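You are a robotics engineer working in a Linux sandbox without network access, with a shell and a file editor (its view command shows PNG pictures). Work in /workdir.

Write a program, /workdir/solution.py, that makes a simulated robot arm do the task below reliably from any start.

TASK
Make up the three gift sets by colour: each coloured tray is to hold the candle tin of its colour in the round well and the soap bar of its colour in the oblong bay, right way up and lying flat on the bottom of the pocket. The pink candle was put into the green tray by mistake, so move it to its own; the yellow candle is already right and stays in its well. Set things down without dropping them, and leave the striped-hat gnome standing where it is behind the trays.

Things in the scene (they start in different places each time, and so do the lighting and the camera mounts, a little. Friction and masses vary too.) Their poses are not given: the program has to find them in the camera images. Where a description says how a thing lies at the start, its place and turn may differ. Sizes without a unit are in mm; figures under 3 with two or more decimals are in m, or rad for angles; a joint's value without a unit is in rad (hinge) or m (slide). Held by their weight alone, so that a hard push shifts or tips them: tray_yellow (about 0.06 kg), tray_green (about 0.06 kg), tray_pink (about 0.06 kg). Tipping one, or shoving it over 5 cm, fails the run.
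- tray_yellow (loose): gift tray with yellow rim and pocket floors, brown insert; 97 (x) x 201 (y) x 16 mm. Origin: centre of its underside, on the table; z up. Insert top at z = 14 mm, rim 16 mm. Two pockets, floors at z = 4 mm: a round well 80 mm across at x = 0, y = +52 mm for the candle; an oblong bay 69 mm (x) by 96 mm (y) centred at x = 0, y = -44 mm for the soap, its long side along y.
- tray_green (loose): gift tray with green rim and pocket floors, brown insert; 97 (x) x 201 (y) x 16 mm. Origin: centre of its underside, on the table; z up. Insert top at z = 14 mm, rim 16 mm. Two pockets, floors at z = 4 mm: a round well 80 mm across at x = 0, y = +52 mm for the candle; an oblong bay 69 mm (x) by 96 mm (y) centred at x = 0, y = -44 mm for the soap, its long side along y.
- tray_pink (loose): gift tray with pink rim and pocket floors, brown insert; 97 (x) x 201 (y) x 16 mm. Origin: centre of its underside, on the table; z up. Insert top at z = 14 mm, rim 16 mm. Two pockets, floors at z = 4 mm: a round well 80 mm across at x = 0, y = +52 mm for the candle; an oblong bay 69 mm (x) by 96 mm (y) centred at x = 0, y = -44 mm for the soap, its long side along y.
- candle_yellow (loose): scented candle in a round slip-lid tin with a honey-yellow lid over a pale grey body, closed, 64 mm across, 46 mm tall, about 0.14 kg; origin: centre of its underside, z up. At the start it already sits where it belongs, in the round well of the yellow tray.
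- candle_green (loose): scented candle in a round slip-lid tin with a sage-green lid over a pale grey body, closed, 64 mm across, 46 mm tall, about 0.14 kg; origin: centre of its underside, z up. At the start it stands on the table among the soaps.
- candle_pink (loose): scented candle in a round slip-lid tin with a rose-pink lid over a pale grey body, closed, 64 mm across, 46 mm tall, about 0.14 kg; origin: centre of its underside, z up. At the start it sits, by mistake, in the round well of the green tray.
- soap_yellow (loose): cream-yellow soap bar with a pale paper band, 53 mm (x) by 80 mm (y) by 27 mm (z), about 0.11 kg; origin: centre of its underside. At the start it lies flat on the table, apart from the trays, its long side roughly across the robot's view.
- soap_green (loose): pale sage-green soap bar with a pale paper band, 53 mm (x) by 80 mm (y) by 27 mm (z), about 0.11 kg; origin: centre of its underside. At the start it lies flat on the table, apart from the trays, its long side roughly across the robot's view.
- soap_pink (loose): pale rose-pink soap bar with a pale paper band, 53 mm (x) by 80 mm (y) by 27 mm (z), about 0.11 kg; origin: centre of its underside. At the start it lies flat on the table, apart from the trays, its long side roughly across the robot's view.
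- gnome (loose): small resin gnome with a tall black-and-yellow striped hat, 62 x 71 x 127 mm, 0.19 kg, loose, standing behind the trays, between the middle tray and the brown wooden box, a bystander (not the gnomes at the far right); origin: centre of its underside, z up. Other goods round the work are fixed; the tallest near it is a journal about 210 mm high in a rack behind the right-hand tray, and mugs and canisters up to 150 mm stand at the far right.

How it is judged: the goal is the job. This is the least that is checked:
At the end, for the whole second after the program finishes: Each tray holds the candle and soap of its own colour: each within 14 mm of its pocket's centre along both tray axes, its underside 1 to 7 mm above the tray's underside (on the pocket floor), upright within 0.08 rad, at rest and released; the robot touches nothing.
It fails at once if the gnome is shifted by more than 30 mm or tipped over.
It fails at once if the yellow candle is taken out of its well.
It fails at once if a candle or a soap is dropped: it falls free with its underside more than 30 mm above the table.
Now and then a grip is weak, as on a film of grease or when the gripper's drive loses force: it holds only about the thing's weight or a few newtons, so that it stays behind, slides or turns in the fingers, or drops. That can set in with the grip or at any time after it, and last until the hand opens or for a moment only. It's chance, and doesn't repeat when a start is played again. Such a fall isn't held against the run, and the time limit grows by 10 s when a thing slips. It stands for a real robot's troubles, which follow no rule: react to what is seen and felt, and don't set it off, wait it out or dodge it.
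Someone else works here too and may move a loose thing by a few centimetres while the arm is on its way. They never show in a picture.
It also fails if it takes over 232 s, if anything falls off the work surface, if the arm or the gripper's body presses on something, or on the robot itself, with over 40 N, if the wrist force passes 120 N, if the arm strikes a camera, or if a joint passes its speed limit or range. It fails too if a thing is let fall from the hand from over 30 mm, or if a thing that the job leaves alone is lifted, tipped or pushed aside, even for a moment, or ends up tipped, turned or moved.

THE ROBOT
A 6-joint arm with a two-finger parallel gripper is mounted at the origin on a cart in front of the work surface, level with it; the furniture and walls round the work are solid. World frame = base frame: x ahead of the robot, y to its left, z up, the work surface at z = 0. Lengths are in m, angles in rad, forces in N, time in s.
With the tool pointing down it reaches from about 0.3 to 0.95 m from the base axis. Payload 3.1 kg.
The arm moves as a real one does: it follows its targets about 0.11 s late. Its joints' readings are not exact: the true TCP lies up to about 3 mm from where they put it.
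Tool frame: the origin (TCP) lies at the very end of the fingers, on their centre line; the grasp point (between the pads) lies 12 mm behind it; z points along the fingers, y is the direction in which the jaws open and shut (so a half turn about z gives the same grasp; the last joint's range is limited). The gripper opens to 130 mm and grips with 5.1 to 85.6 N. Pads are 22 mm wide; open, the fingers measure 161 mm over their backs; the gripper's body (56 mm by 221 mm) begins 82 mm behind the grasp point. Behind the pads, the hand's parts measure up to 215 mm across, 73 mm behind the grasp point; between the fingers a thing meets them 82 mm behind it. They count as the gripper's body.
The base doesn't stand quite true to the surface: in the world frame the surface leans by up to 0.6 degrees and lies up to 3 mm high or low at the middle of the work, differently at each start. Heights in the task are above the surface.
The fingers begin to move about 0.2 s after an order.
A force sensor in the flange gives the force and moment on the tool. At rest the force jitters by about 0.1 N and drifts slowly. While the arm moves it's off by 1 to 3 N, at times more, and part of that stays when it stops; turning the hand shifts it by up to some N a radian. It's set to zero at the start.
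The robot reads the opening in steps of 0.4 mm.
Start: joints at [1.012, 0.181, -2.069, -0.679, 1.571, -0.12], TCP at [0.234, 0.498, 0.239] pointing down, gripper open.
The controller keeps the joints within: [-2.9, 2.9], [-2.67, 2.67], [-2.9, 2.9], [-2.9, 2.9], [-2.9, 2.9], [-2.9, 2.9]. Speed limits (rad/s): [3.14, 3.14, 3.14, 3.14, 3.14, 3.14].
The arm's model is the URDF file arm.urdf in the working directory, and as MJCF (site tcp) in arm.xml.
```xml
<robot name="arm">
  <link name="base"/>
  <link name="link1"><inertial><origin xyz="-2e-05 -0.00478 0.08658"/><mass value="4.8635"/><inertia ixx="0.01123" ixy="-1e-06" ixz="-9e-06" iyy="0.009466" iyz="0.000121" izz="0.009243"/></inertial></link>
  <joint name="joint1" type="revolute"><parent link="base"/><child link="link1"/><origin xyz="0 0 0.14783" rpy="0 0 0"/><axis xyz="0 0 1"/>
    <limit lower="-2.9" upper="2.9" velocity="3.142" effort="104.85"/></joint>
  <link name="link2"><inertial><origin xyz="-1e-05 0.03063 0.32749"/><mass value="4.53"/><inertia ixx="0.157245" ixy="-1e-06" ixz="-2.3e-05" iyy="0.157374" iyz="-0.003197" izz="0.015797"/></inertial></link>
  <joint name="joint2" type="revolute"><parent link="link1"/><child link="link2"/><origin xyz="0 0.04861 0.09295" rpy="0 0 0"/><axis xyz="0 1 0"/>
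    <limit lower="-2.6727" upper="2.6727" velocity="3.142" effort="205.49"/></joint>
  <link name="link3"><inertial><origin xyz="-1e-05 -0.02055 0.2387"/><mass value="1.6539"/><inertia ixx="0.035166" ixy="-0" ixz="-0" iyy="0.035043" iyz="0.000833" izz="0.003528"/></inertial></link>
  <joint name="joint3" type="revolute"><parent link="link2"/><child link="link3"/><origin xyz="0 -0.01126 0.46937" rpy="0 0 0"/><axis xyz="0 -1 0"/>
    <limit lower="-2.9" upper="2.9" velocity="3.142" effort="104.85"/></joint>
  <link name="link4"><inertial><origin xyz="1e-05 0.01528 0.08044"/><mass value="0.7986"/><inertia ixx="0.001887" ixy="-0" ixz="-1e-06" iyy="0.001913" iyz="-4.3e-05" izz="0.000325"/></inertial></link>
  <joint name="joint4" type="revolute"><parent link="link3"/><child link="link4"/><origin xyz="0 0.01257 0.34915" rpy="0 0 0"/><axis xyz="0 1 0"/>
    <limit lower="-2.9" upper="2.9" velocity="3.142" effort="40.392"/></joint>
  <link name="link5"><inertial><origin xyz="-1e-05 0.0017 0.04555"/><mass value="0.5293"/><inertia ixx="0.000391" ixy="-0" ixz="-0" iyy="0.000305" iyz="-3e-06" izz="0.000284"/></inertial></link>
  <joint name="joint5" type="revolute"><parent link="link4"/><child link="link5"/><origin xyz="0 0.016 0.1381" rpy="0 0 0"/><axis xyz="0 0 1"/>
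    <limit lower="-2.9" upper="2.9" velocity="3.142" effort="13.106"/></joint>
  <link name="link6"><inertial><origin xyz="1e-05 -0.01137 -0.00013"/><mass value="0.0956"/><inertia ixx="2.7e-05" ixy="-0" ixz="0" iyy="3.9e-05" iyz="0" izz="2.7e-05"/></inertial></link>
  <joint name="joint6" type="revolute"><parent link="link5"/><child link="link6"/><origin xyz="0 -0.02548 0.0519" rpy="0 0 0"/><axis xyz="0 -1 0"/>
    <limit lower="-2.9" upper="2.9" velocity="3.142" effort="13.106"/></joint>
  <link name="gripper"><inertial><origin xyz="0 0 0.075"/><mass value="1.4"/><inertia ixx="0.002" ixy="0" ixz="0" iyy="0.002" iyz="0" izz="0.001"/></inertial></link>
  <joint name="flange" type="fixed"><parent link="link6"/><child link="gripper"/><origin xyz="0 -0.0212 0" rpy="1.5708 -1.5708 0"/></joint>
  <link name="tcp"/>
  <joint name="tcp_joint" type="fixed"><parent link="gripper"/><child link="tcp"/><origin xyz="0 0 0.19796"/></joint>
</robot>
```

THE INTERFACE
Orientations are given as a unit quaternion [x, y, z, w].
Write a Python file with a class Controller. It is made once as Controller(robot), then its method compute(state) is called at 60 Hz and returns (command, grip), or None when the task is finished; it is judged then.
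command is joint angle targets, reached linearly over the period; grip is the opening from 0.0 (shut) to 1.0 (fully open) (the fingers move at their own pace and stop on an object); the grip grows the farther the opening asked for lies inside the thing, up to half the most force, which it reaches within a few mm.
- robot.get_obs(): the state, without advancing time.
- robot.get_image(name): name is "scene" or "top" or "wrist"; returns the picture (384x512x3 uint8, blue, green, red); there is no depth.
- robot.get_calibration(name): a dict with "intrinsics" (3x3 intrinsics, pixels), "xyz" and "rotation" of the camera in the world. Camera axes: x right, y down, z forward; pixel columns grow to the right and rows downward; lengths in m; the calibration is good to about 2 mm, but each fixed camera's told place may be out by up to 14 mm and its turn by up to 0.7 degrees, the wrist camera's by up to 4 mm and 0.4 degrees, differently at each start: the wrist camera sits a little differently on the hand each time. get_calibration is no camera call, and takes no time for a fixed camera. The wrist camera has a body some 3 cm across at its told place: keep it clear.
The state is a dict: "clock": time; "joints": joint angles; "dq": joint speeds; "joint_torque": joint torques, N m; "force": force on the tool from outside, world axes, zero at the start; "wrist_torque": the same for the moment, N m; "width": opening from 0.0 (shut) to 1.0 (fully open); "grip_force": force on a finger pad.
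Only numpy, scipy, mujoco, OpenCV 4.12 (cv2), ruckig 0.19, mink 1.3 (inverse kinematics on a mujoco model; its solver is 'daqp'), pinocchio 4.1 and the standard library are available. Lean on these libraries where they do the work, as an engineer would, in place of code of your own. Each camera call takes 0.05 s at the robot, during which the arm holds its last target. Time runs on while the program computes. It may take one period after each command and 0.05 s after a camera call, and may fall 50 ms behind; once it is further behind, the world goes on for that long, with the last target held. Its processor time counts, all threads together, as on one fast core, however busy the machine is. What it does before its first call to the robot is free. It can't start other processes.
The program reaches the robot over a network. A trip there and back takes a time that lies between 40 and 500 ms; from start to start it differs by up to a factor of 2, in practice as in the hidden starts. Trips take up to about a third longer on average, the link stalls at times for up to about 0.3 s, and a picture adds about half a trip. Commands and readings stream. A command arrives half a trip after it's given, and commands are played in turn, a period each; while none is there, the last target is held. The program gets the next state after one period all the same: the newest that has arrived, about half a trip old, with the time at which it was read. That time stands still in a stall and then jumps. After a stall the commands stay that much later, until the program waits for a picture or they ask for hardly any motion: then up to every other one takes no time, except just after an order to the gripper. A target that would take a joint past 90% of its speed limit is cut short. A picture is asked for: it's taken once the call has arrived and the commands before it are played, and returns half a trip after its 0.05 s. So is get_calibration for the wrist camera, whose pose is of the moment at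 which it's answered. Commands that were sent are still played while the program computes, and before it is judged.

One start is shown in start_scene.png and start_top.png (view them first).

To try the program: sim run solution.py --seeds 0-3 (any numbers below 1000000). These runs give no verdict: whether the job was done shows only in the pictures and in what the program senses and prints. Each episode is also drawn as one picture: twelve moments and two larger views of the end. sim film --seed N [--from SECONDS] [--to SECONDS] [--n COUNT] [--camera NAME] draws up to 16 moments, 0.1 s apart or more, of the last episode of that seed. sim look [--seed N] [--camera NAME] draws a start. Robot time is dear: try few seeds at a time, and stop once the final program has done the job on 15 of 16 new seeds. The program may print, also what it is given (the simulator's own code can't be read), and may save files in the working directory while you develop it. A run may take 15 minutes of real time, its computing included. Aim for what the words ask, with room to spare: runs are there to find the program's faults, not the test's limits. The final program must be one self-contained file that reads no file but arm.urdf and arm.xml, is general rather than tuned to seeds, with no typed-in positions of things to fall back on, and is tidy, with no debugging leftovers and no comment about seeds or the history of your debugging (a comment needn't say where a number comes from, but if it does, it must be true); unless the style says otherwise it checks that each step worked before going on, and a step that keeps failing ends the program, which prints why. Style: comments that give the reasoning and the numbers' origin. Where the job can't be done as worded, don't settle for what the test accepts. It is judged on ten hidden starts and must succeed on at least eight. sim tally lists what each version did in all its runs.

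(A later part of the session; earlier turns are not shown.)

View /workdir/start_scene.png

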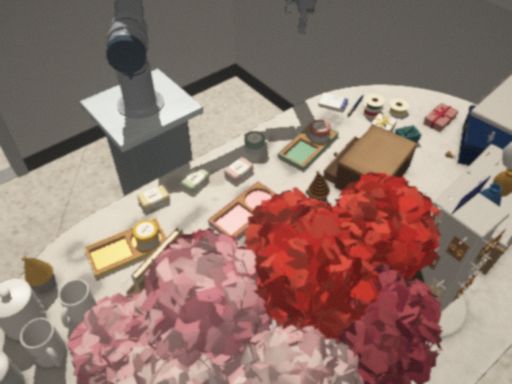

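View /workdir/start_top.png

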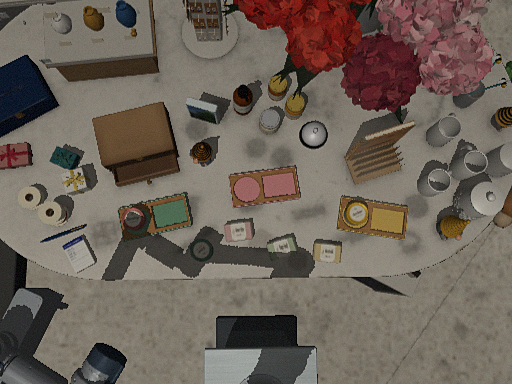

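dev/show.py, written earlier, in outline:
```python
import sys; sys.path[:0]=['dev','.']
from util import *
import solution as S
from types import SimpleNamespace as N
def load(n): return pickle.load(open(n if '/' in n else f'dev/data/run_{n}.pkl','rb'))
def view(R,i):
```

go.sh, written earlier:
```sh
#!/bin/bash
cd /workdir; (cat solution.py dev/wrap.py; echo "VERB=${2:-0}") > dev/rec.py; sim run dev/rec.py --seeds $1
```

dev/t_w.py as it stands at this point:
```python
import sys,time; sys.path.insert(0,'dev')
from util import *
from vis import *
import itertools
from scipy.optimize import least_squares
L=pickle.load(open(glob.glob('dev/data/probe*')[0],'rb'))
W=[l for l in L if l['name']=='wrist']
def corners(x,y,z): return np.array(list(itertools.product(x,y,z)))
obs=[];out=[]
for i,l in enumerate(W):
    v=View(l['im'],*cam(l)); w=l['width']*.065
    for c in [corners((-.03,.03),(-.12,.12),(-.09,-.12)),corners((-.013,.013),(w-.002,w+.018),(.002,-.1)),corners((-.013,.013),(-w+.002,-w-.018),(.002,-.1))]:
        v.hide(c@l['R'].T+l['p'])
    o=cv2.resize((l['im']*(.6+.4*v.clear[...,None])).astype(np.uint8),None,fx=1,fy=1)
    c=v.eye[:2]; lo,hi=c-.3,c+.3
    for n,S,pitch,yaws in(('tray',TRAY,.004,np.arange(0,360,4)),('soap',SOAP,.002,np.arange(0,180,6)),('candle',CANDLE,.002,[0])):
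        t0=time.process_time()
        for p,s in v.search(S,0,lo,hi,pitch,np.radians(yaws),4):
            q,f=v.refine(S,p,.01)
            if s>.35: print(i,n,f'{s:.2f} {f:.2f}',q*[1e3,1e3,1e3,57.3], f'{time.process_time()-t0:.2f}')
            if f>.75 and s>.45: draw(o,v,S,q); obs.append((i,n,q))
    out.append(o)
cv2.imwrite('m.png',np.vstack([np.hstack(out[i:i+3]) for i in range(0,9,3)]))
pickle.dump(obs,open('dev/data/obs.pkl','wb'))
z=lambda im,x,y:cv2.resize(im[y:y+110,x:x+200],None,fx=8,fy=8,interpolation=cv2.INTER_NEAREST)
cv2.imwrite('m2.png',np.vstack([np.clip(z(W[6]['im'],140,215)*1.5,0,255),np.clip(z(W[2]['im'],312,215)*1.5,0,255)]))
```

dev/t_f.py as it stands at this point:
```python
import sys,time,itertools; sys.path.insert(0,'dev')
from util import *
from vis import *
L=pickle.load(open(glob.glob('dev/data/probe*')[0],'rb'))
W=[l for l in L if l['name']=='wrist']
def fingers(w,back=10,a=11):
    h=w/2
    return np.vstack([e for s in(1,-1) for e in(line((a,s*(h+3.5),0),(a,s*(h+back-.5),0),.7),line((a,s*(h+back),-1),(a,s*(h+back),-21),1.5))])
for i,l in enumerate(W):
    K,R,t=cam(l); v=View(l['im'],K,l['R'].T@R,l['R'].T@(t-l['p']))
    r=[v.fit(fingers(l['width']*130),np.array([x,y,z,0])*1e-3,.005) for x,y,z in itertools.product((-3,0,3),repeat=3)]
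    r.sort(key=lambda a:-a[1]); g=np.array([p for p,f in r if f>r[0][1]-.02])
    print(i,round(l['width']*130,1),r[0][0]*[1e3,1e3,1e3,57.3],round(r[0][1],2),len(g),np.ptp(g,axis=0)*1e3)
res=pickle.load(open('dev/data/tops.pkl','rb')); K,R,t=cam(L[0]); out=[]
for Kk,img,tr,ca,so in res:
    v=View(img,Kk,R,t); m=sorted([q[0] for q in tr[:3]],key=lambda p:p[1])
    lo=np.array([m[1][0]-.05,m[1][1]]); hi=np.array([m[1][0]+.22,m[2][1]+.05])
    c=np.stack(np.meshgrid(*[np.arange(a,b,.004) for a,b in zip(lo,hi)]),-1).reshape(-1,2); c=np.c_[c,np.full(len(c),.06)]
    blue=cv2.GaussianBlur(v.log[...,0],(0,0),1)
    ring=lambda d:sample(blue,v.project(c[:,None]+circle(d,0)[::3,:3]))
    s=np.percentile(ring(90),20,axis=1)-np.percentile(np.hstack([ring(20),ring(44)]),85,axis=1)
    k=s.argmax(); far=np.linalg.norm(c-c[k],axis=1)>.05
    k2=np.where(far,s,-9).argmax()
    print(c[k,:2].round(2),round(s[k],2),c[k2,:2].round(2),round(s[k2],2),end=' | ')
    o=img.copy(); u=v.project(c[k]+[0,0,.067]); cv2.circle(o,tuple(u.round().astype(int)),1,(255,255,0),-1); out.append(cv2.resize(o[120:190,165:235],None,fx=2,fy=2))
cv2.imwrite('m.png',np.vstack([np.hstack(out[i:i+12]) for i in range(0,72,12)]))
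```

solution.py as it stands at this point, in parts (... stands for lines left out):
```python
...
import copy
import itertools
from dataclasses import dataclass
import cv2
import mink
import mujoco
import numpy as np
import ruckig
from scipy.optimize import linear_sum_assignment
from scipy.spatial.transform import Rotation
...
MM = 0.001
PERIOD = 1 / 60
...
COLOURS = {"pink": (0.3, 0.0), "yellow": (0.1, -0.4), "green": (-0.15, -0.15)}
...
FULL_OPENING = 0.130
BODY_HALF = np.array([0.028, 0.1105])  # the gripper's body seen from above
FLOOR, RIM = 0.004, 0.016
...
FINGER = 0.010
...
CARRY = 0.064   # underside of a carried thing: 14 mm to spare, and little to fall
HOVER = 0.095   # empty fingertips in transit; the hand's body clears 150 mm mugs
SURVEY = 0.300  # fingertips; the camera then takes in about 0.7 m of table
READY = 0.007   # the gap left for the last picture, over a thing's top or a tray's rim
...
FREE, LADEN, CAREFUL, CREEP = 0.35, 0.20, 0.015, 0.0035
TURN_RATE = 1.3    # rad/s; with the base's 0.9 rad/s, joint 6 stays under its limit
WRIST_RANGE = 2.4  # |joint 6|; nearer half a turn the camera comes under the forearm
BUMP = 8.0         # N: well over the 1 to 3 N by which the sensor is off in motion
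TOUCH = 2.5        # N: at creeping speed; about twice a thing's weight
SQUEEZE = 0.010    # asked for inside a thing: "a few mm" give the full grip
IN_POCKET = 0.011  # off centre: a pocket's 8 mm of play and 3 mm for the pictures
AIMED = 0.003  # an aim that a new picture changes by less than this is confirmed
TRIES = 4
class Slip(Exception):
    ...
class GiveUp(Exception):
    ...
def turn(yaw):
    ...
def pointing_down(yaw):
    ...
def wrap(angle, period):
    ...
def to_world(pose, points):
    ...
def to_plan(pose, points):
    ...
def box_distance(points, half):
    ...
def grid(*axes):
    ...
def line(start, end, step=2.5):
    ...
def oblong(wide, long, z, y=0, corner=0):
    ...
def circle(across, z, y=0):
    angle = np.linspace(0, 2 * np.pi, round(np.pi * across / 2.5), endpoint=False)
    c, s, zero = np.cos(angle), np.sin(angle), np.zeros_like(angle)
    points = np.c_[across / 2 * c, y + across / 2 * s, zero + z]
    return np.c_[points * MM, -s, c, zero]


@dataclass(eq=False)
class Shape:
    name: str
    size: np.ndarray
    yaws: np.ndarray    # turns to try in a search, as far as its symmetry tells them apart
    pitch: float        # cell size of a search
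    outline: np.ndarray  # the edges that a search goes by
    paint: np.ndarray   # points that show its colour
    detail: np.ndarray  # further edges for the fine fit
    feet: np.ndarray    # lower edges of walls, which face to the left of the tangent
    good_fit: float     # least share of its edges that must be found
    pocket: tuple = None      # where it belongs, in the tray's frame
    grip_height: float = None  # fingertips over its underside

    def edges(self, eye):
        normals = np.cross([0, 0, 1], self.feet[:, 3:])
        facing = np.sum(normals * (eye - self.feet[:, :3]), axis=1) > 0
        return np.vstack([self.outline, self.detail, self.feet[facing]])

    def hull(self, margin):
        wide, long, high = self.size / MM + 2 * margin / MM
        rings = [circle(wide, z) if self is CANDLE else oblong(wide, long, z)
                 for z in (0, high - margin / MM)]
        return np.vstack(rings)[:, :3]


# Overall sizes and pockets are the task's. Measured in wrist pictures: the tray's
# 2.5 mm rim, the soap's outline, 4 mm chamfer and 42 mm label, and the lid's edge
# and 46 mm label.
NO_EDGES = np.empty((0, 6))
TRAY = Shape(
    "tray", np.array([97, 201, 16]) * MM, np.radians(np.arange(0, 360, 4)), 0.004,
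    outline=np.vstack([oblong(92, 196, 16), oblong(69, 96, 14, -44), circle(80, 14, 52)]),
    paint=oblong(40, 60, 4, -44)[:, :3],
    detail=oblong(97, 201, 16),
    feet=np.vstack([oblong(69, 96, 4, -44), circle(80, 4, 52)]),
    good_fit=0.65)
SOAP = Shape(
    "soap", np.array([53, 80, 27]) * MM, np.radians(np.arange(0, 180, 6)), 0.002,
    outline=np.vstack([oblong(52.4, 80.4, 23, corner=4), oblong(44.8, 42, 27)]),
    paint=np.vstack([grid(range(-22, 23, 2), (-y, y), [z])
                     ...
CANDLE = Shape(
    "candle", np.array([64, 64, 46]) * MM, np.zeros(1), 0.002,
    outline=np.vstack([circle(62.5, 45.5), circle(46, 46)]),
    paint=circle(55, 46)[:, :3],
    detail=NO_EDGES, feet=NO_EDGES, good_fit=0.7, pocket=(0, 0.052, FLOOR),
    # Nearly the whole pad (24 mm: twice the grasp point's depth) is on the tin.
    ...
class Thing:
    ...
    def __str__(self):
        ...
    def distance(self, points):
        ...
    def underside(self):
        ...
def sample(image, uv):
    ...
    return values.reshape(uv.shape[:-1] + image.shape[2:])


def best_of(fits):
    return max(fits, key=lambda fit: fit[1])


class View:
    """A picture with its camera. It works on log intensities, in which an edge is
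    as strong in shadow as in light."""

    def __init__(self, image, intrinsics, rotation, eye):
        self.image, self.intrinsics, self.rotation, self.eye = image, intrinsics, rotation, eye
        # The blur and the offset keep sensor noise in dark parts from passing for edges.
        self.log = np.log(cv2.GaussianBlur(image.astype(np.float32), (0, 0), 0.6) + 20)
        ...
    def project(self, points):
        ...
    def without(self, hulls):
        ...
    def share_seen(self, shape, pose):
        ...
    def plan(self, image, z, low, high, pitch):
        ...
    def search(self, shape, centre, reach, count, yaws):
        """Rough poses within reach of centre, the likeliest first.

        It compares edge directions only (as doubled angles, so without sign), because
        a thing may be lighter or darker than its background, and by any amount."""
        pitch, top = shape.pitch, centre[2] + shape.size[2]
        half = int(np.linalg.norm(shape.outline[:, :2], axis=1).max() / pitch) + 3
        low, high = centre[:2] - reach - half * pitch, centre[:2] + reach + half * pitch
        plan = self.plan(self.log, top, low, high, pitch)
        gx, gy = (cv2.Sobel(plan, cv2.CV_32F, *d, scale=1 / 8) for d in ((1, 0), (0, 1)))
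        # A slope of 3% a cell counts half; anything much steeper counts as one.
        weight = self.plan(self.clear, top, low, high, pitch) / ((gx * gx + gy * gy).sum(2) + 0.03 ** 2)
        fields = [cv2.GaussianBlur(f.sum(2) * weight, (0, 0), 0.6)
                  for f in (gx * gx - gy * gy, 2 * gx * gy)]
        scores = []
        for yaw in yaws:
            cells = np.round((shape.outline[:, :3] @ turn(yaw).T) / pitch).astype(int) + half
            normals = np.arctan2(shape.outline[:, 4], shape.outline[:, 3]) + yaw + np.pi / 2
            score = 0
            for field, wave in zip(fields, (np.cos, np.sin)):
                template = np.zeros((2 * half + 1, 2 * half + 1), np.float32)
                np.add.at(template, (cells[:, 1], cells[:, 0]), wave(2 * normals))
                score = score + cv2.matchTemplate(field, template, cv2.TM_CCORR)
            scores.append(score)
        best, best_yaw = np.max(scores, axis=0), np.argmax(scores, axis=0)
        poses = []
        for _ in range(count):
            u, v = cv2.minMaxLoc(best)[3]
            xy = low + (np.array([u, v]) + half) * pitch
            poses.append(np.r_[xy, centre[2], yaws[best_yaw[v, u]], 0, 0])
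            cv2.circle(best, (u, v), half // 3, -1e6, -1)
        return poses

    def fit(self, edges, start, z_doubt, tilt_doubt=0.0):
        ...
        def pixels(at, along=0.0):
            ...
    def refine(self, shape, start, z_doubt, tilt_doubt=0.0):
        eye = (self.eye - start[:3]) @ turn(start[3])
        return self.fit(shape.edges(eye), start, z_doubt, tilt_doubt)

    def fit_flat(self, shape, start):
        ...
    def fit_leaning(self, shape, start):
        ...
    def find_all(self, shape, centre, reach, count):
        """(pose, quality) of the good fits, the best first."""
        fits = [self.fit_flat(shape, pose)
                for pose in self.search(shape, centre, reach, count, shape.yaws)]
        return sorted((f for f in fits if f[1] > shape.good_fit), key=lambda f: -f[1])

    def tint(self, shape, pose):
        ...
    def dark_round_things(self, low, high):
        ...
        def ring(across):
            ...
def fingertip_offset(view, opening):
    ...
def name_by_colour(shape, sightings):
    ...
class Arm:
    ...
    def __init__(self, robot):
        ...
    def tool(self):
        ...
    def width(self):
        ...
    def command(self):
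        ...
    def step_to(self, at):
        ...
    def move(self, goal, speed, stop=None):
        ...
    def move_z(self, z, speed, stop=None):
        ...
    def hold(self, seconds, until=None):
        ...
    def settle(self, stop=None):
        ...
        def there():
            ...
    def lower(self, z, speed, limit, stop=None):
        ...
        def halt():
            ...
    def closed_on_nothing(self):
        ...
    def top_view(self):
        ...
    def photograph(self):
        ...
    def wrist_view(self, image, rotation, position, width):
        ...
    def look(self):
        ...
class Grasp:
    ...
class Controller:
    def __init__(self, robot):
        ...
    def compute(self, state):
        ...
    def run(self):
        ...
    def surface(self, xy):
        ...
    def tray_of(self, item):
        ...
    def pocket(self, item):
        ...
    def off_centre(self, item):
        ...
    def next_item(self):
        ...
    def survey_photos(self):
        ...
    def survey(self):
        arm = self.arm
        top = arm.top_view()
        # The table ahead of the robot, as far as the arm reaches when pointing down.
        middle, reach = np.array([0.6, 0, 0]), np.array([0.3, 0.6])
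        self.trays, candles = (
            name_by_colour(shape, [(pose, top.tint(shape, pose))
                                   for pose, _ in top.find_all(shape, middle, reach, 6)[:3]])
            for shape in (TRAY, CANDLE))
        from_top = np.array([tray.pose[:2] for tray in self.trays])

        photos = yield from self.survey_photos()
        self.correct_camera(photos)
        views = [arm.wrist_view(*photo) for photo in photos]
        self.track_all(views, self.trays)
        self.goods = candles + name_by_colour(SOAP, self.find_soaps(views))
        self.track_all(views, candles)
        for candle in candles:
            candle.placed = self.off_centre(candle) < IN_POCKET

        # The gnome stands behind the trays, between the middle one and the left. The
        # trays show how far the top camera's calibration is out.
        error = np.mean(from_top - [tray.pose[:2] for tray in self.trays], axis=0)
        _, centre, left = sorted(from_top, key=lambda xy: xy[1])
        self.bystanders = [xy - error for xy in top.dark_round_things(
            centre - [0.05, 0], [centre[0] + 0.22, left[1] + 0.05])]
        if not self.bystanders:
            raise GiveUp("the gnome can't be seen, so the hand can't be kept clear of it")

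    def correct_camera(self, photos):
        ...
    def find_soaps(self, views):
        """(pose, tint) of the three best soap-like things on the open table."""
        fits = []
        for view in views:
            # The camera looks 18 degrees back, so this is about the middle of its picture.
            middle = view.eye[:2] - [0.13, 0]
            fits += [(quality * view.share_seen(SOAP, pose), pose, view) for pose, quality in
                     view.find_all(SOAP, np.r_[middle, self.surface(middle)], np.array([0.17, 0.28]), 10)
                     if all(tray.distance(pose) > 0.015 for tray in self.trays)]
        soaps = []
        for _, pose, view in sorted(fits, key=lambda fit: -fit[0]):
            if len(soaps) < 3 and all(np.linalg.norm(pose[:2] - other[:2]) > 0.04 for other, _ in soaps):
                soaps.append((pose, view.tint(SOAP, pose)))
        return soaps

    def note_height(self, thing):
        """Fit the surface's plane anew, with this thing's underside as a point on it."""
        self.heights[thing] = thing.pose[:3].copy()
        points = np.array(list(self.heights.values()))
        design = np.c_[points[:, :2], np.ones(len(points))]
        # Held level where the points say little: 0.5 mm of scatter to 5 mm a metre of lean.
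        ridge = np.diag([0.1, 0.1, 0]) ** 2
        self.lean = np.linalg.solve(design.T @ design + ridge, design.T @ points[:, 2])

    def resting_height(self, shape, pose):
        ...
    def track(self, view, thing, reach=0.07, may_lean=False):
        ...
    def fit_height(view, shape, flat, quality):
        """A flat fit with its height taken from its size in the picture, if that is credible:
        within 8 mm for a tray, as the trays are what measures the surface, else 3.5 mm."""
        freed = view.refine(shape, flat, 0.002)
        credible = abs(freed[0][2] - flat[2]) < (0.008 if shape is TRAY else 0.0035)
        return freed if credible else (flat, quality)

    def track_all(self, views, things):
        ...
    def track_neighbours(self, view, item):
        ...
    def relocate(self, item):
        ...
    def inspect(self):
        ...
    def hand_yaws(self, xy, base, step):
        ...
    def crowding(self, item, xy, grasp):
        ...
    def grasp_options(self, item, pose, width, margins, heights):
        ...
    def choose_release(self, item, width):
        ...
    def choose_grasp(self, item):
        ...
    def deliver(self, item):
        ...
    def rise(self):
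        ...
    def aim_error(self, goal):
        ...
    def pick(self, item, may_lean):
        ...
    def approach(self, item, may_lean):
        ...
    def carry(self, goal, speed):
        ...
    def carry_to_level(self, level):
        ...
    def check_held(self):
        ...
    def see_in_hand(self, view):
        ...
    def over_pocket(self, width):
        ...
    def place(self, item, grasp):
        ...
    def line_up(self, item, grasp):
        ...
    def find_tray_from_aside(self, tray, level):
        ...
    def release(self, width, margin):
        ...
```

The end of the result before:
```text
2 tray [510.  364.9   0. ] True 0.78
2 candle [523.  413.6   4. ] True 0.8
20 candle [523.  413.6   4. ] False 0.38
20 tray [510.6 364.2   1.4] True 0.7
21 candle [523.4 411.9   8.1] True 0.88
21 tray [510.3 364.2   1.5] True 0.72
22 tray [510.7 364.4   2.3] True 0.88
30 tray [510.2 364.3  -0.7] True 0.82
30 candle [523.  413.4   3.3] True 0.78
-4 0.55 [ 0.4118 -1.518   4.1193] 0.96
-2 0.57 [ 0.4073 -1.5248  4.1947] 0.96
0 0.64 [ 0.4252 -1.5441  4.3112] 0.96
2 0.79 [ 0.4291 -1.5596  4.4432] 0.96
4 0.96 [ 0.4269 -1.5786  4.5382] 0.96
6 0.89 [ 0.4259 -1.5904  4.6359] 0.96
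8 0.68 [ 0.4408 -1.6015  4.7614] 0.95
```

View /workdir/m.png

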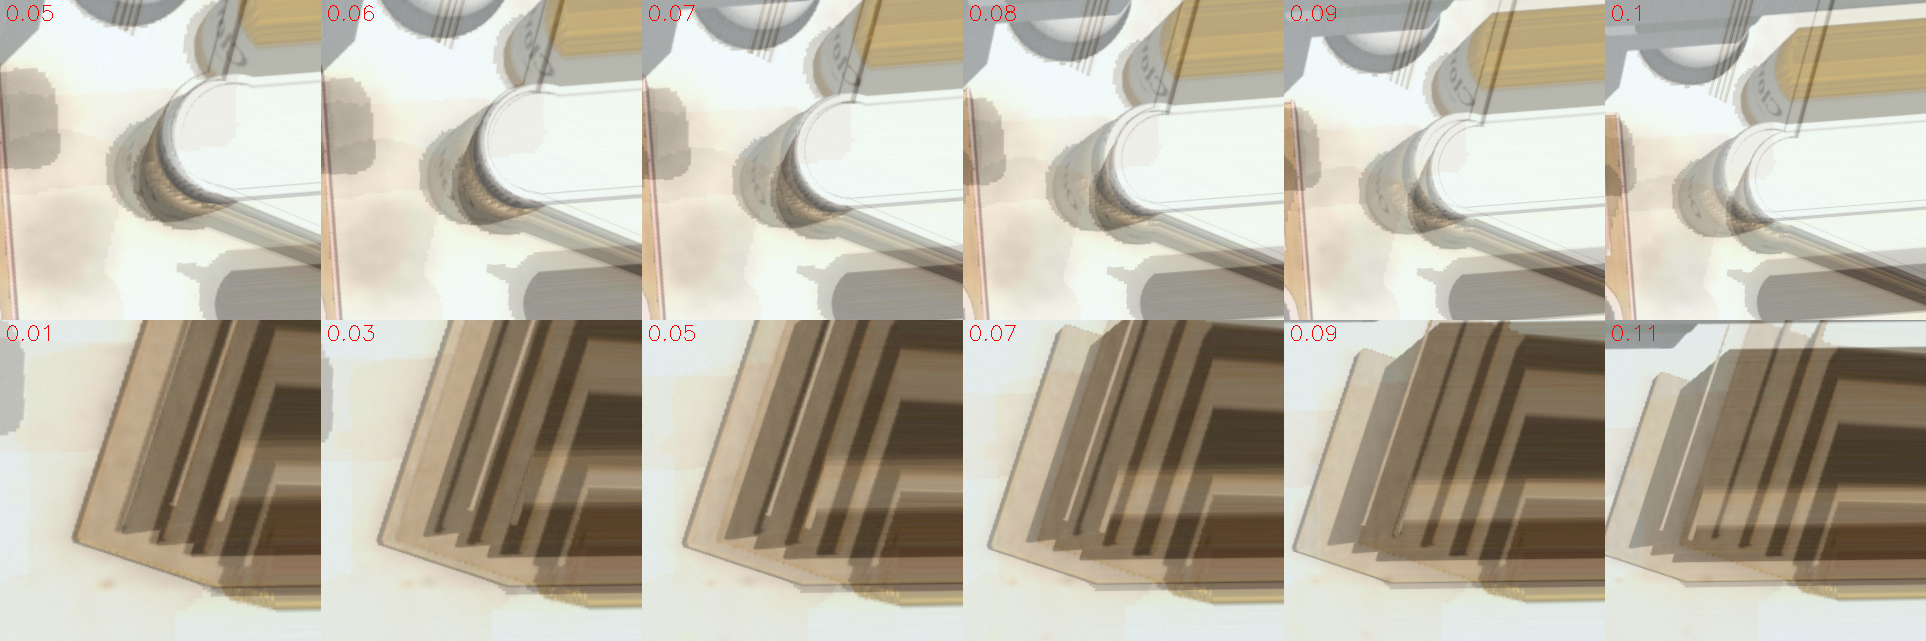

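```bash
cd /workdir; python - <<'E'
import sys; sys.path.insert(0,'dev')
from show import *
R=load('21619297')
L=pickle.load(open(glob.glob('dev/data/probe*')[0],'rb'))
W=[l for l in L if l['name']=='wrist']
a=view(R,27); b=S.View(W[3]['im'],*cam(W[3])); c=view(R,12 if 0 else 28)
z=lambda im,x,y:cv2.resize(np.clip(im[y:y+150,x:x+112]*1.8,0,255).astype(np.uint8),None,fx=6,fy=6,interpolation=cv2.INTER_CUBIC)
cv2.imwrite('m.png',np.hstack([z(a.image,400,70),z(b.image,400,110),z(c.image,240,0)]))
s=open('solution.py').read()
s=s.replace('''        within 8 mm for a tray, as the trays are what measures the surface, else 3.5 mm."""''','''        the trays are what measures the surface, the tins differ a little in size, and
        a soap's height sets a grip with only 4 mm to spare."""''')
s=s.replace("< (0.008 if shape is TRAY else 0.0035)","< {TRAY: 0.008, CANDLE: 0.006, SOAP: 0.004}[shape]")
s=s.replace('''        fits = [self.fit_flat(shape, pose)
                for pose in self.search(shape, centre, reach, count, shape.yaws)]
        return sorted((f for f in fits if f[1] > shape.good_fit), key=lambda f: -f[1])
''','''        fits = [self.fit_flat(shape, pose)
                for pose in self.search(shape, centre, reach, count, shape.yaws)]
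        return distinct(shape, [fit for fit in fits if fit[1] > shape.good_fit])
''')
s=s.replace('"""(pose, quality) of the good fits, the best first."""','"""(pose, quality) of the things of this shape, the surest first."""')
s=s.replace('''class View:
''','''def distinct(shape, fits):
    """The fits, the best first, less those that would overlap a better one."""
    kept = []
    for fit in sorted(fits, key=lambda fit: -fit[1]):
        if all(np.linalg.norm(fit[0][:2] - other[0][:2]) > 0.8 * shape.size[0] for other in kept):
            kept.append(fit)
    return kept


class View:
''')
s=s.replace("fits += [(quality * view.share_seen(SOAP, pose), pose, view) for","fits += [(pose, quality * view.share_seen(SOAP, pose), view) for")
i=s.index("        soaps = []\n"); j=s.index("    def note_height")
s=s[:i]+"        return [(pose, view.tint(SOAP, pose)) for pose, _, view in distinct(SOAP, fits)[:3]]\n\n"+s[j:]
s=s.replace("top.find_all(shape, middle, reach, 6)","top.find_all(shape, middle, reach, 10)")
s=s.replace("cv2.circle(best, (u, v), half // 3, -1e6, -1)","cv2.circle(best, (u, v), int(0.3 * shape.size[0] / pitch), -1e6, -1)")
open('solution.py','w').write(s)
E
cat > dev/t_top2.py <<'E'
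from show import *
import itertools
L=pickle.load(open(glob.glob('dev/data/probe*')[0],'rb')); K,R,t=cam(L[0]); P=np.array(list(S.COLOURS.values()))
res=pickle.load(open('dev/data/tops.pkl','rb')); rows=[]
for Kk,img,tr,ca,so in res:
    v=S.View(img,Kk,R,t); row=[]; T={}
    for sh in (S.TRAY,S.CANDLE):
        f=v.find_all(sh,np.array([.6,0,0]),np.array([.3,.6]),10); s=[(p,v.tint(sh,p)) for p,_ in f[:3]]; T[sh]=S.name_by_colour(sh,s)
        sc=sorted(sum(P[i]@s[j][1] for i,j in enumerate(pm)) for pm in itertools.permutations(range(3)))
        row+=[f[2][1],f[3][1] if len(f)>3 else 0,sc[-1]-sc[-2]]
    tr,ca=T[S.TRAY],T[S.CANDLE]
    row+=[np.linalg.norm(S.to_plan(tr[2].pose,ca[0].pose)-[0,.052]),np.linalg.norm(S.to_plan(tr[1].pose,ca[1].pose)-[0,.052])]
    rows.append(row)
rows=np.array(rows); print(rows.min(0),rows.max(0),sep='\n'); print(np.sort(rows[:,3]-rows[:,4])[:10])
E
python dev/t_top2.py
```

View /workdir/m.png

```text
[0.714  0.     0.0467 0.853  0.7201 0.2752 0.0005 0.0003]
[0.8523 0.6523 0.2583 0.9732 0.9079 0.4581 0.0085 0.008 ]
[0.0022 0.0114 0.0349 0.0393 0.0448 0.0517 0.0533 0.0551 0.0562 0.0568]
```

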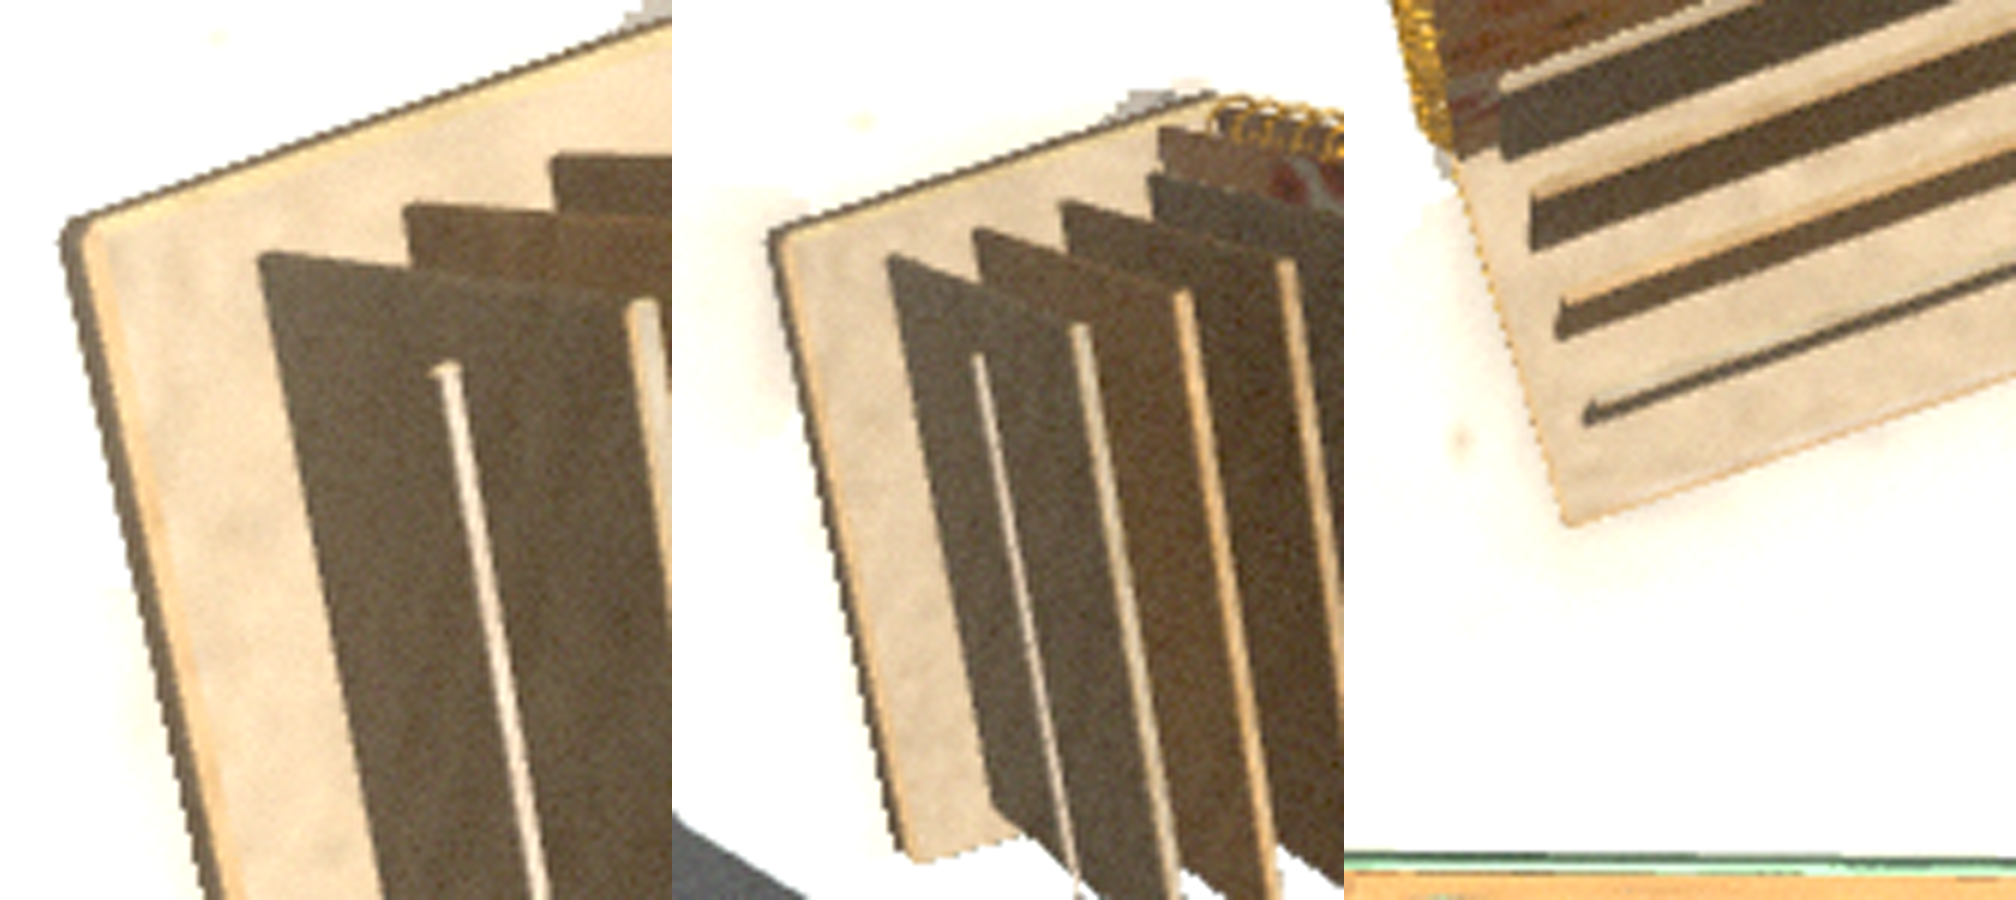

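```bash
cd /workdir; python - <<'E'
import sys; sys.path.insert(0,'dev')
from show import *
R=load('21619297')
L=pickle.load(open(glob.glob('dev/data/probe*')[0],'rb'))
W=[l for l in L if l['name']=='wrist']
a=view(R,27); b=S.View(W[3]['im'],*cam(W[3])); c=view(R,28)
def tr(obs):
    A=np.zeros((3,3));y=np.zeros(3)
    for v,uv in obs:
        d=v.rotation@np.linalg.solve(v.intrinsics,[*uv,1]);d/=np.linalg.norm(d);M=np.eye(3)-np.outer(d,d);A+=M;y+=M@v.eye
    return np.linalg.solve(A,y)
A=lambda u,v:(a,(400+u/6-.5,70+v/6-.5));B=lambda u,v:(b,(400+(u-672)/6-.5,110+v/6-.5));C=lambda u,v:(c,(240+(u-1344)/6-.5,v/6-.5))
print(tr([A(448,365),B(980,355),C(1597,400)]),tr([A(640,300),B(1080,325),C(1568,298)]),tr([B(1182,292),C(1535,185)]),tr([B(1287,262),C(1505,80)]))
K,Rr,t=cam(L[0]); res=pickle.load(open('dev/data/tops.pkl','rb')); rows=[]
for Kk,img,trs,ca,so in res:
    v=S.View(img,Kk,Rr,t); f=v.find_all(S.CANDLE,np.array([.6,0,0]),np.array([.3,.6]),10)
    def lab(p): 
        g=lambda e:np.median(S.sample(v.log,v.project(S.to_world(p,e)))[:,0])
        return g(S.circle(36,46)[:,:3])-g(S.CANDLE.paint)
    rows.append([min(lab(p) for p,_ in f[:3]),max(lab(p) for p,_ in f[3:]),max([q for p,q in f[3:] if lab(p)>.15],default=0)])
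rows=np.array(rows); print(rows.min(0),rows.max(0))
def prof(v,pose,e):
    P=S.to_world(pose,e[:,:3]); n=np.cross(e[:,3:],[0,0,1])@S.turn(pose[3]).T
    s=np.arange(-2,2.01,.1); pr=S.sample(v.log,v.project(P[:,None]+s[:,None]*1e-3*n[:,None]))
    ok=S.sample(v.clear,v.project(P))>.99
    if ok.sum()<8: return np.nan
    g=np.linalg.norm(pr[ok,4:]-pr[ok,:-4],axis=2); g=(g/(g.max(1,keepdims=True)+.02)).mean(0); return round(s[2:-2][g.argmax()],1)
for k,n,c,pose,ok,q,sn in R['fits']:
    if n=='tray' and 2<k<28:
        v=view(R,k); o=[]
        for w,l,z,y in((92,196,16,0),(97,201,16,0),(69,96,14,-44)):
            a,b=w/2,l/2
            o.append([float(prof(v,pose,S.line(*e))) for e in(((a,y-b,z),(a,y+b,z)),((-a,y+b,z),(-a,y-b,z)),((a,y+b,z),(-a,y+b,z)),((-a,y-b,z),(a,y-b,z)))])
        print(k,c,round(q,2),o)
E
```

```text
[ 0.639  -0.2997  0.0551] [ 0.6571 -0.2937  0.0557] [ 0.6774 -0.2873  0.0496] [ 0.6952 -0.2816  0.0508]
[0.4811 0.0508 0.    ] [0.7017 0.5652 0.8509]
3 green 0.86 [[0.4, 0.5, 0.1, 0.3], [1.8, -1.8, -0.2, -1.8], [0.0, 0.0, 0.1, -0.3]]
4 green 0.84 [[1.8, 0.5, 0.2, 0.2], [1.8, -1.8, -0.2, -1.8], [0.0, -0.1, 0.1, -0.4]]
5 pink 0.75 [[0.3, -1.2, 0.1, 0.2], [1.6, 1.5, -1.8, -1.8], [0.0, 0.0, 0.1, -0.4]]
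6 pink 0.71 [[0.3, 0.5, 0.2, 0.1], [1.8, -1.8, -1.8, -1.8], [0.0, nan, 0.1, -0.5]]
7 pink 0.84 [[0.3, 0.4, 0.0, 0.2], [1.5, -1.8, -1.8, -1.8], [0.0, -0.1, 0.1, -0.6]]
10 green 0.72 [[1.8, 0.6, 0.4, 0.3], [0.8, -1.8, -0.1, -1.8], [-0.1, 0.0, -0.8, -0.3]]
11 green 0.71 [[0.3, 0.6, 0.5, 0.2], [1.1, -1.8, -1.8, -1.8], [0.0, -0.1, -0.7, -0.4]]
12 green 0.81 [[0.3, 0.6, 0.4, 0.3], [0.9, -1.8, -0.1, -1.8], [-0.1, 0.0, -0.7, -0.3]]
15 pink 0.67 [[0.1, 0.3, nan, -1.0], [-1.8, -1.8, nan, -0.1], [-1.2, 1.8, -0.3, 1.7]]
16 pink 0.67 [[0.1, 0.5, nan, -1.8], [-1.8, -1.8, nan, -1.8], [-1.8, -1.6, -0.3, -1.8]]
17 pink 0.87 [[0.1, 0.1, nan, 0.0], [-1.8, -1.8, nan, -1.8], [-1.7, -1.8, 0.0, -0.1]]
20 yellow 0.7 [[0.4, 0.5, nan, -1.6], [-0.1, -1.8, nan, 1.7], [-1.6, -1.6, -0.1, -0.5]]
21 yellow 0.72 [[0.4, 0.5, nan, 0.7], [-0.1, -1.8, nan, nan], [-1.2, -1.8, -0.2, 0.6]]
22 yellow 0.88 [[0.3, 0.3, nan, 0.2], [-0.2, -1.8, nan, -1.8], [-1.4, -1.8, 0.2, 0.1]]
25 green 0.66 [[0.3, 0.3, nan, -1.1], [-1.8, -1.8, nan, -0.8], [-1.7, -0.2, 0.1, 1.6]]
26 green 0.7 [[0.3, 0.4, nan, 1.3], [-1.8, -1.8, nan, nan], [-1.8, -1.8, -0.2, 0.3]]
27 green 0.86 [[0.3, 0.2, nan, 0.5], [-1.8, -1.8, nan, -1.8], [-1.5, -1.7, 0.2, -0.1]]
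```

```bash
cd /workdir; python - <<'E'
import sys; sys.path.insert(0,'dev')
from show import *
L=pickle.load(open(glob.glob('dev/data/probe*')[0],'rb'))
K,Rr,t=cam(L[0]); res=pickle.load(open('dev/data/tops.pkl','rb')); rows=[]
for Kk,img,trs,ca,so in res:
    v=S.View(img,Kk,Rr,t); f=v.find_all(S.CANDLE,np.array([.6,0,0]),np.array([.3,.6]),10)
    def lab(p): 
        g=lambda e:S.sample(v.log,v.project(S.to_world(p,e)))[:,0]
        return np.percentile(g(S.circle(36,46)[:,:3]),20)-np.percentile(g(S.CANDLE.paint),80)
    rows.append([min(lab(p) for p,_ in f[:3]),f[2][1]-max([q for p,q in f[3:] if lab(p)>.15],default=0)])
    for p,q in f[3:]:
        if lab(p)>.15 and q>.75: print(p[:2].round(2),round(q,2),round(lab(p),2),round(f[2][1],2),end=' | ')
rows=np.array(rows); print(rows.min(0),np.sort(rows[:,1])[:8])
E
```

```text
[0.1283 0.2091] [0.2091 0.853  0.8731 0.8762 0.8827 0.8883 0.8952 0.9022]
```

```bash
cd /workdir; python - <<'E'
s=open('solution.py').read()
s=s.replace("oblong(92, 196, 16)","oblong(92.7, 196.6, 16)").replace("# 2.5 mm rim,","# 2.2 mm rim,")
s=s.replace('''        return self.fit(shape.edges(eye), start, z_doubt, tilt_doubt)
''','''        pose, quality = self.fit(shape.edges(eye), start, z_doubt, tilt_doubt)
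        return pose, quality if shape is not CANDLE or self.has_label(pose) else 0

    def has_label(self, pose):
        """Ribbon spools and gnomes' hats show rings too, but only a lid is whiter
        inside than out nearly all round. Close pairs of points share any shadow."""
        inner = self.project(to_world(pose, CANDLE.paint * [0.68, 0.68, 1]))
        outer = self.project(to_world(pose, CANDLE.paint))
        whiter = sample(self.log, inner)[:, 0] - sample(self.log, outer)[:, 0] > 0.15
        return np.mean(whiter | (sample(self.clear, outer) < 1)) > 0.8
''')
s=s.replace("    good_fit=0.65)","    good_fit=0.6)")
open('solution.py','w').write(s)
E
python dev/t_top2.py; dev/go.sh 5-8
```

```text
[0.7172 0.     0.0467 0.853  0.     0.2752 0.0005 0.0005]
[0.8599 0.6482 0.2585 0.9732 0.7267 0.4581 0.0086 0.0081]
[0.1481 0.2091 0.8731 0.8762 0.8827 0.8883 0.8952 0.9022 0.903  0.9045]
seed 5: ran (59.33 s, 5.97 s of it while the program computed)
  peaks (forces smoothed over 0.04 s; joint_speed as a share of its limit): {'wrist_N': 3.63, 'joint_speed': 0.38}
  printed:
    [0.2] tray [(array([510.5, 333.8,  -0. ]), array([-21., -29.])), (array([ 520.6, -326.7,   -0. ]), array([ -4.4, -55.9])), (array([583. ,  13.8,  -0. ]), array([-3. , -8.4]))]
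    [0.2] candle [(array([ 516.1, -275.3,    0. ]), array([   7.7, -163.1])), (array([526.1, 388.2,   0. ]), array([ 65.5, -20. ])), (array([ 430.5, -142.4,    0. ]), array([-22.4, -30.1]))]
    [7.8] cam [  86.2   10.8 -177.4] [-4.2 -1.  -1.8]
    [7.8] soap [(array([473.2, -46.6,  -4.5]), array([ -1.4, -21.2])), (array([431.9,  93. ,  -4.5]), array([ 18.8, -12.4])), (array([394.2, 217.3,  -2.4]), array([ 12.2, -35.9]))]
    [7.8] lean [ 3.   7.4 -5.9] by [[693.6 135.4]]
    [18.7] picked pink candle yaw 0 w 61.8 m 11 h 24.0 crowd 0.0
    [29.2] lower v0.0035 reached=False above goal 4.5
    [35.8]   track green candle False q=0.00 seen=1.00 [0. 0. 0. 0. 0. 0.] dz=2.6
    36 s, green candle: it is not where it was.
    [42.1]   track green candle False q=0.00 seen=1.00 [0. 0. 0. 0. 0. 0.] dz=2.2
    42 s, green candle: it is not where it was.
    [48.5]   track green candle False q=0.00 seen=1.00 [0. 0. 0. 0. 0. 0.] dz=2.1
    49 s, green candle: it is not where it was.
    [55.1]   track green candle False q=0.00 seen=1.00 [0. 0. 0. 0. 0. 0.] dz=2.2
    55 s, green candle: it is not where it was.
    Stopped: 4 tries at moving the green candle failed.
    [57.5] final pink candle [-0.6 -0.9] 5.6 
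    [57.5] final yellow candle [-1.4  1.9] 4.0 
    [57.5] final green candle [  38.  -536.2] -2.6 
    [57.5] final pink soap [-139.   150.7] -2.3 8.5
    [57.5] final yellow soap [-73.1 602. ] 4.6 -4.4
    [57.5] final green soap [  53.7 -337.5] -3.7 -7.4
    dev/data/run_21656471.pkl
seed 6: ran (137.31 s, 7.88 s of it while the program computed)
  peaks (forces smoothed over 0.04 s; joint_speed as a share of its limit): {'wrist_N': 18.31, 'joint_speed': 0.37}
  printed:
    [0.2] tray [(array([549.8, 275.6,   0. ]), array([ 0., -1.])), (array([644. ,  -6.7,   0. ]), array([ -0.1, -34.2])), (array([ 462.6, -336.4,    0. ]), array([-23.3, -21.7]))]
    [0.2] candle [(array([649.4,  48.3,   0. ]), array([  11.6, -116.2])), (array([ 450.7, -289.4,    0. ]), array([ 57.9, -11.4])), (array([ 411.3, -183.3,    0. ]), array([-22.2, -18.6]))]
    [8.9] cam [  86.2   10.9 -177.4] [-1.3 -1.1  3.5]
    [8.9] soap [(array([517.4,  56. ,  -1.1]), array([  6.4, -28. ])), (array([405.8, 175.7,  -0.8]), array([17.3, -7.5])), (array([493.5, -61.1,  -1.1]), array([ -3.6, -18.7]))]
    [8.9] lean [-4.5  1.   1.1] by [[718.4 182.6]]
    [19.1] picked pink candle yaw -0 w 62.9 m 11 h 24.0 crowd 0.0
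    [32.1] lower v0.0035 reached=False above goal 4.2
    [44.7] picked green candle yaw -30 w 62.2 m 11 h 24.0 crowd 0.0
    [55.1] lower v0.0035 reached=False above goal 3.9
    [67.0] picked pink soap yaw 89 w 52.3 m 11 h 14.0 crowd 0.0
    [77.9] lower v0.0035 reached=False above goal 2.3
    [89.4] picked yellow soap yaw 58 w 52.3 m 11 h 14.0 crowd 0.0
    [100.3] lower v0.0035 reached=False above goal 2.9
    [111.6] picked green soap yaw 79 w 52.3 m 11 h 14.0 crowd 0.0
    [123.9] lower v0.0035 reached=False above goal 3.2
    [134.8]   track yellow candle False q=0.91 seen=1.00 [0. 0. 0. 0. 0. 0.] dz=7.5
    All three gift sets are made up.
    [134.8] final pink candle [1.6 0. ] 7.0 
    [134.8] final yellow candle [-0.2  3.9] 9.9 
    [134.8] final green candle [0.1 1. ] 6.6 
    [134.8] final pink soap [0.5 0.7] 6.6 0.2
    [134.8] final yellow soap [0.8 1.5] 7.5 0.1
    [134.8] final green soap [0.1 1.2] 6.3 0.7
    dev/data/run_21667772.pkl
seed 7: ran (126.25 s, 7.38 s of it while the program computed)
  peaks (forces smoothed over 0.04 s; joint_speed as a share of its limit): {'wrist_N': 16.81, 'joint_speed': 0.56}
  printed:
    [0.2] tray [(array([519.6, 346.8,   0. ]), array([12.2, -4.5])), (array([606.8,  61. ,  -0. ]), array([-24.6, -26.1])), (array([ 537.5, -336.2,   -0. ]), array([ -1.6, -71.1]))]
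    [0.2] candle [(array([ 528.2, -283.4,    0. ]), array([  21.3, -161.7])), (array([614.5, 108.8,   0. ]), array([ 69.8, -16.8])), (array([487.2,  -7.1,   0. ]), array([-29.2, -26.1]))]
    [7.9] cam [  86.2   10.9 -177.4] [-1.1  1.   1.6]
    [7.9] soap [(array([401.6, 305. ,  -0.6]), array([18.2, -8. ])), (array([ 451.6, -201.7,   -5.7]), array([ -1.5, -19.9])), (array([426.3, 120.2,  -2.7]), array([ 11.6, -31.7]))]
    [7.9] lean [ 1.8  8.8 -4. ] by [[734.2 172.9]]
    [17.8] picked pink candle yaw 0 w 62.2 m 11 h 24.0 crowd 0.0
    [28.4] lower v0.0035 reached=False above goal 4.0
    [39.5] picked green candle yaw 0 w 62.6 m 11 h 24.0 crowd 0.0
    [49.5] lower v0.0035 reached=False above goal 3.8
    [60.0] picked pink soap yaw 77 w 52.3 m 11 h 14.0 crowd 0.0
    [70.2] lower v0.0035 reached=False above goal 2.2
    [80.5] picked yellow soap yaw 80 w 52.3 m 11 h 14.0 crowd 0.0
    [92.0] lower v0.0035 reached=False above goal 4.5
    [102.3] picked green soap yaw -77 w 52.3 m 11 h 14.0 crowd 0.0
    [113.7] lower v0.0035 reached=False above goal 3.6
    All three gift sets are made up.
    [123.7] final pink candle [1.4 0.4] 7.1 
    [123.7] final yellow candle [1.2 3.4] 9.9 
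    [123.7] final green candle [ 3.5 -2.6] 7.0 
    [123.7] final pink soap [0.2 0.3] 6.4 -0.7
    [123.7] final yellow soap [ 0.6 -1.7] 7.7 0.5
    [123.7] final green soap [ 0.9 -0.3] 4.0 -0.1
    dev/data/run_21666166.pkl
seed 8: ran (134.07 s, 7.44 s of it while the program computed)
  peaks (forces smoothed over 0.04 s; joint_speed as a share of its limit): {'wrist_N': 20.22, 'joint_speed': 0.53}; upsets: ['soap_yellow was moved 16 mm at 22.0 s']
  printed:
    [0.3] tray [(array([542.4, 297.3,   0. ]), array([ -2.7, -11.5])), (array([ 509.3, -382.8,    0. ]), array([-22.3, -34. ])), (array([603.2, -42.6,   0. ]), array([ -6.2, -60.6]))]
    [0.3] candle [(array([ 515.6, -333.6,    0. ]), array([ 65.7, -23.4])), (array([610.7,   9.6,   0. ]), array([   8.9, -164.6])), (array([ 402.4, -232.1,    0. ]), array([-21.1, -33.3]))]
    [8.5] cam [  86.2   10.8 -177.4] [-0.5  1.1  1.3]
    [8.5] soap [(array([453.6,  57.9,  -3.3]), array([  2.4, -25. ])), (array([443.5, -81.1,  -3.3]), array([ 21.1, -14.2])), (array([402.3, 190.3,  -4. ]), array([ 11.2, -34.3]))]
    [8.5] lean [-1.4 -2.1 -2.8] by [[670.7 150.2]
     [818.7 134.2]]
    [18.1] picked pink candle yaw 0 w 62.9 m 11 h 24.0 crowd 0.0
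    [24.0]   inhand True q=0.96 [-2.2  2.5 -4.3  0.4  2.9 -0.4]
    [31.1] lower v0.0035 reached=False above goal 2.5
    [33.6]   track pink candle True q=0.94 seen=1.00 [ 2.  -0.7 -0.4 -0.  -2.9  0.4] dz=0.6
    [43.3] picked green candle yaw -30 w 62.6 m 11 h 24.0 crowd 0.0
    [53.6] lower v0.0035 reached=False above goal 2.7
    [64.4] picked pink soap yaw -78 w 52.3 m 11 h 14.0 crowd 0.0
    [76.5] lower v0.0035 reached=False above goal 2.5
    [81.1]   track yellow soap True q=0.91 seen=1.00 [ 9.  13.2  1.5  0.3 -0.  -0. ] dz=-1.9
    [87.0] picked yellow soap yaw 79 w 52.3 m 11 h 14.0 crowd 0.0
    [98.3] lower v0.0035 reached=False above goal 3.7
    [108.9] picked green soap yaw 86 w 52.3 m 11 h 14.0 crowd 0.0
    [121.2] lower v0.0035 reached=False above goal 3.2
    All three gift sets are made up.
    [131.7] final pink candle [ 1.5 -0.4] 6.6 
    [131.7] final yellow candle [1.  1.8] 4.0 
    [131.7] final green candle [ 1.8 -0.9] 7.2 
    [131.7] final pink soap [1.2 1.3] 3.1 0.2
    [131.7] final yellow soap [1.5 1.6] 4.1 0.1
    [131.7] final green soap [ 1.2 -1. ] 4.0 0.3
    dev/data/run_21667515.pkl
seed 5 drawn, picture: /workdir/pics/film_9_5.png
seed 6 drawn, picture: /workdir/pics/film_9_6.png
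seed 7 drawn, picture: /workdir/pics/film_9_7.png
seed 8 drawn, picture: /workdir/pics/film_9_8.png
4 run
```

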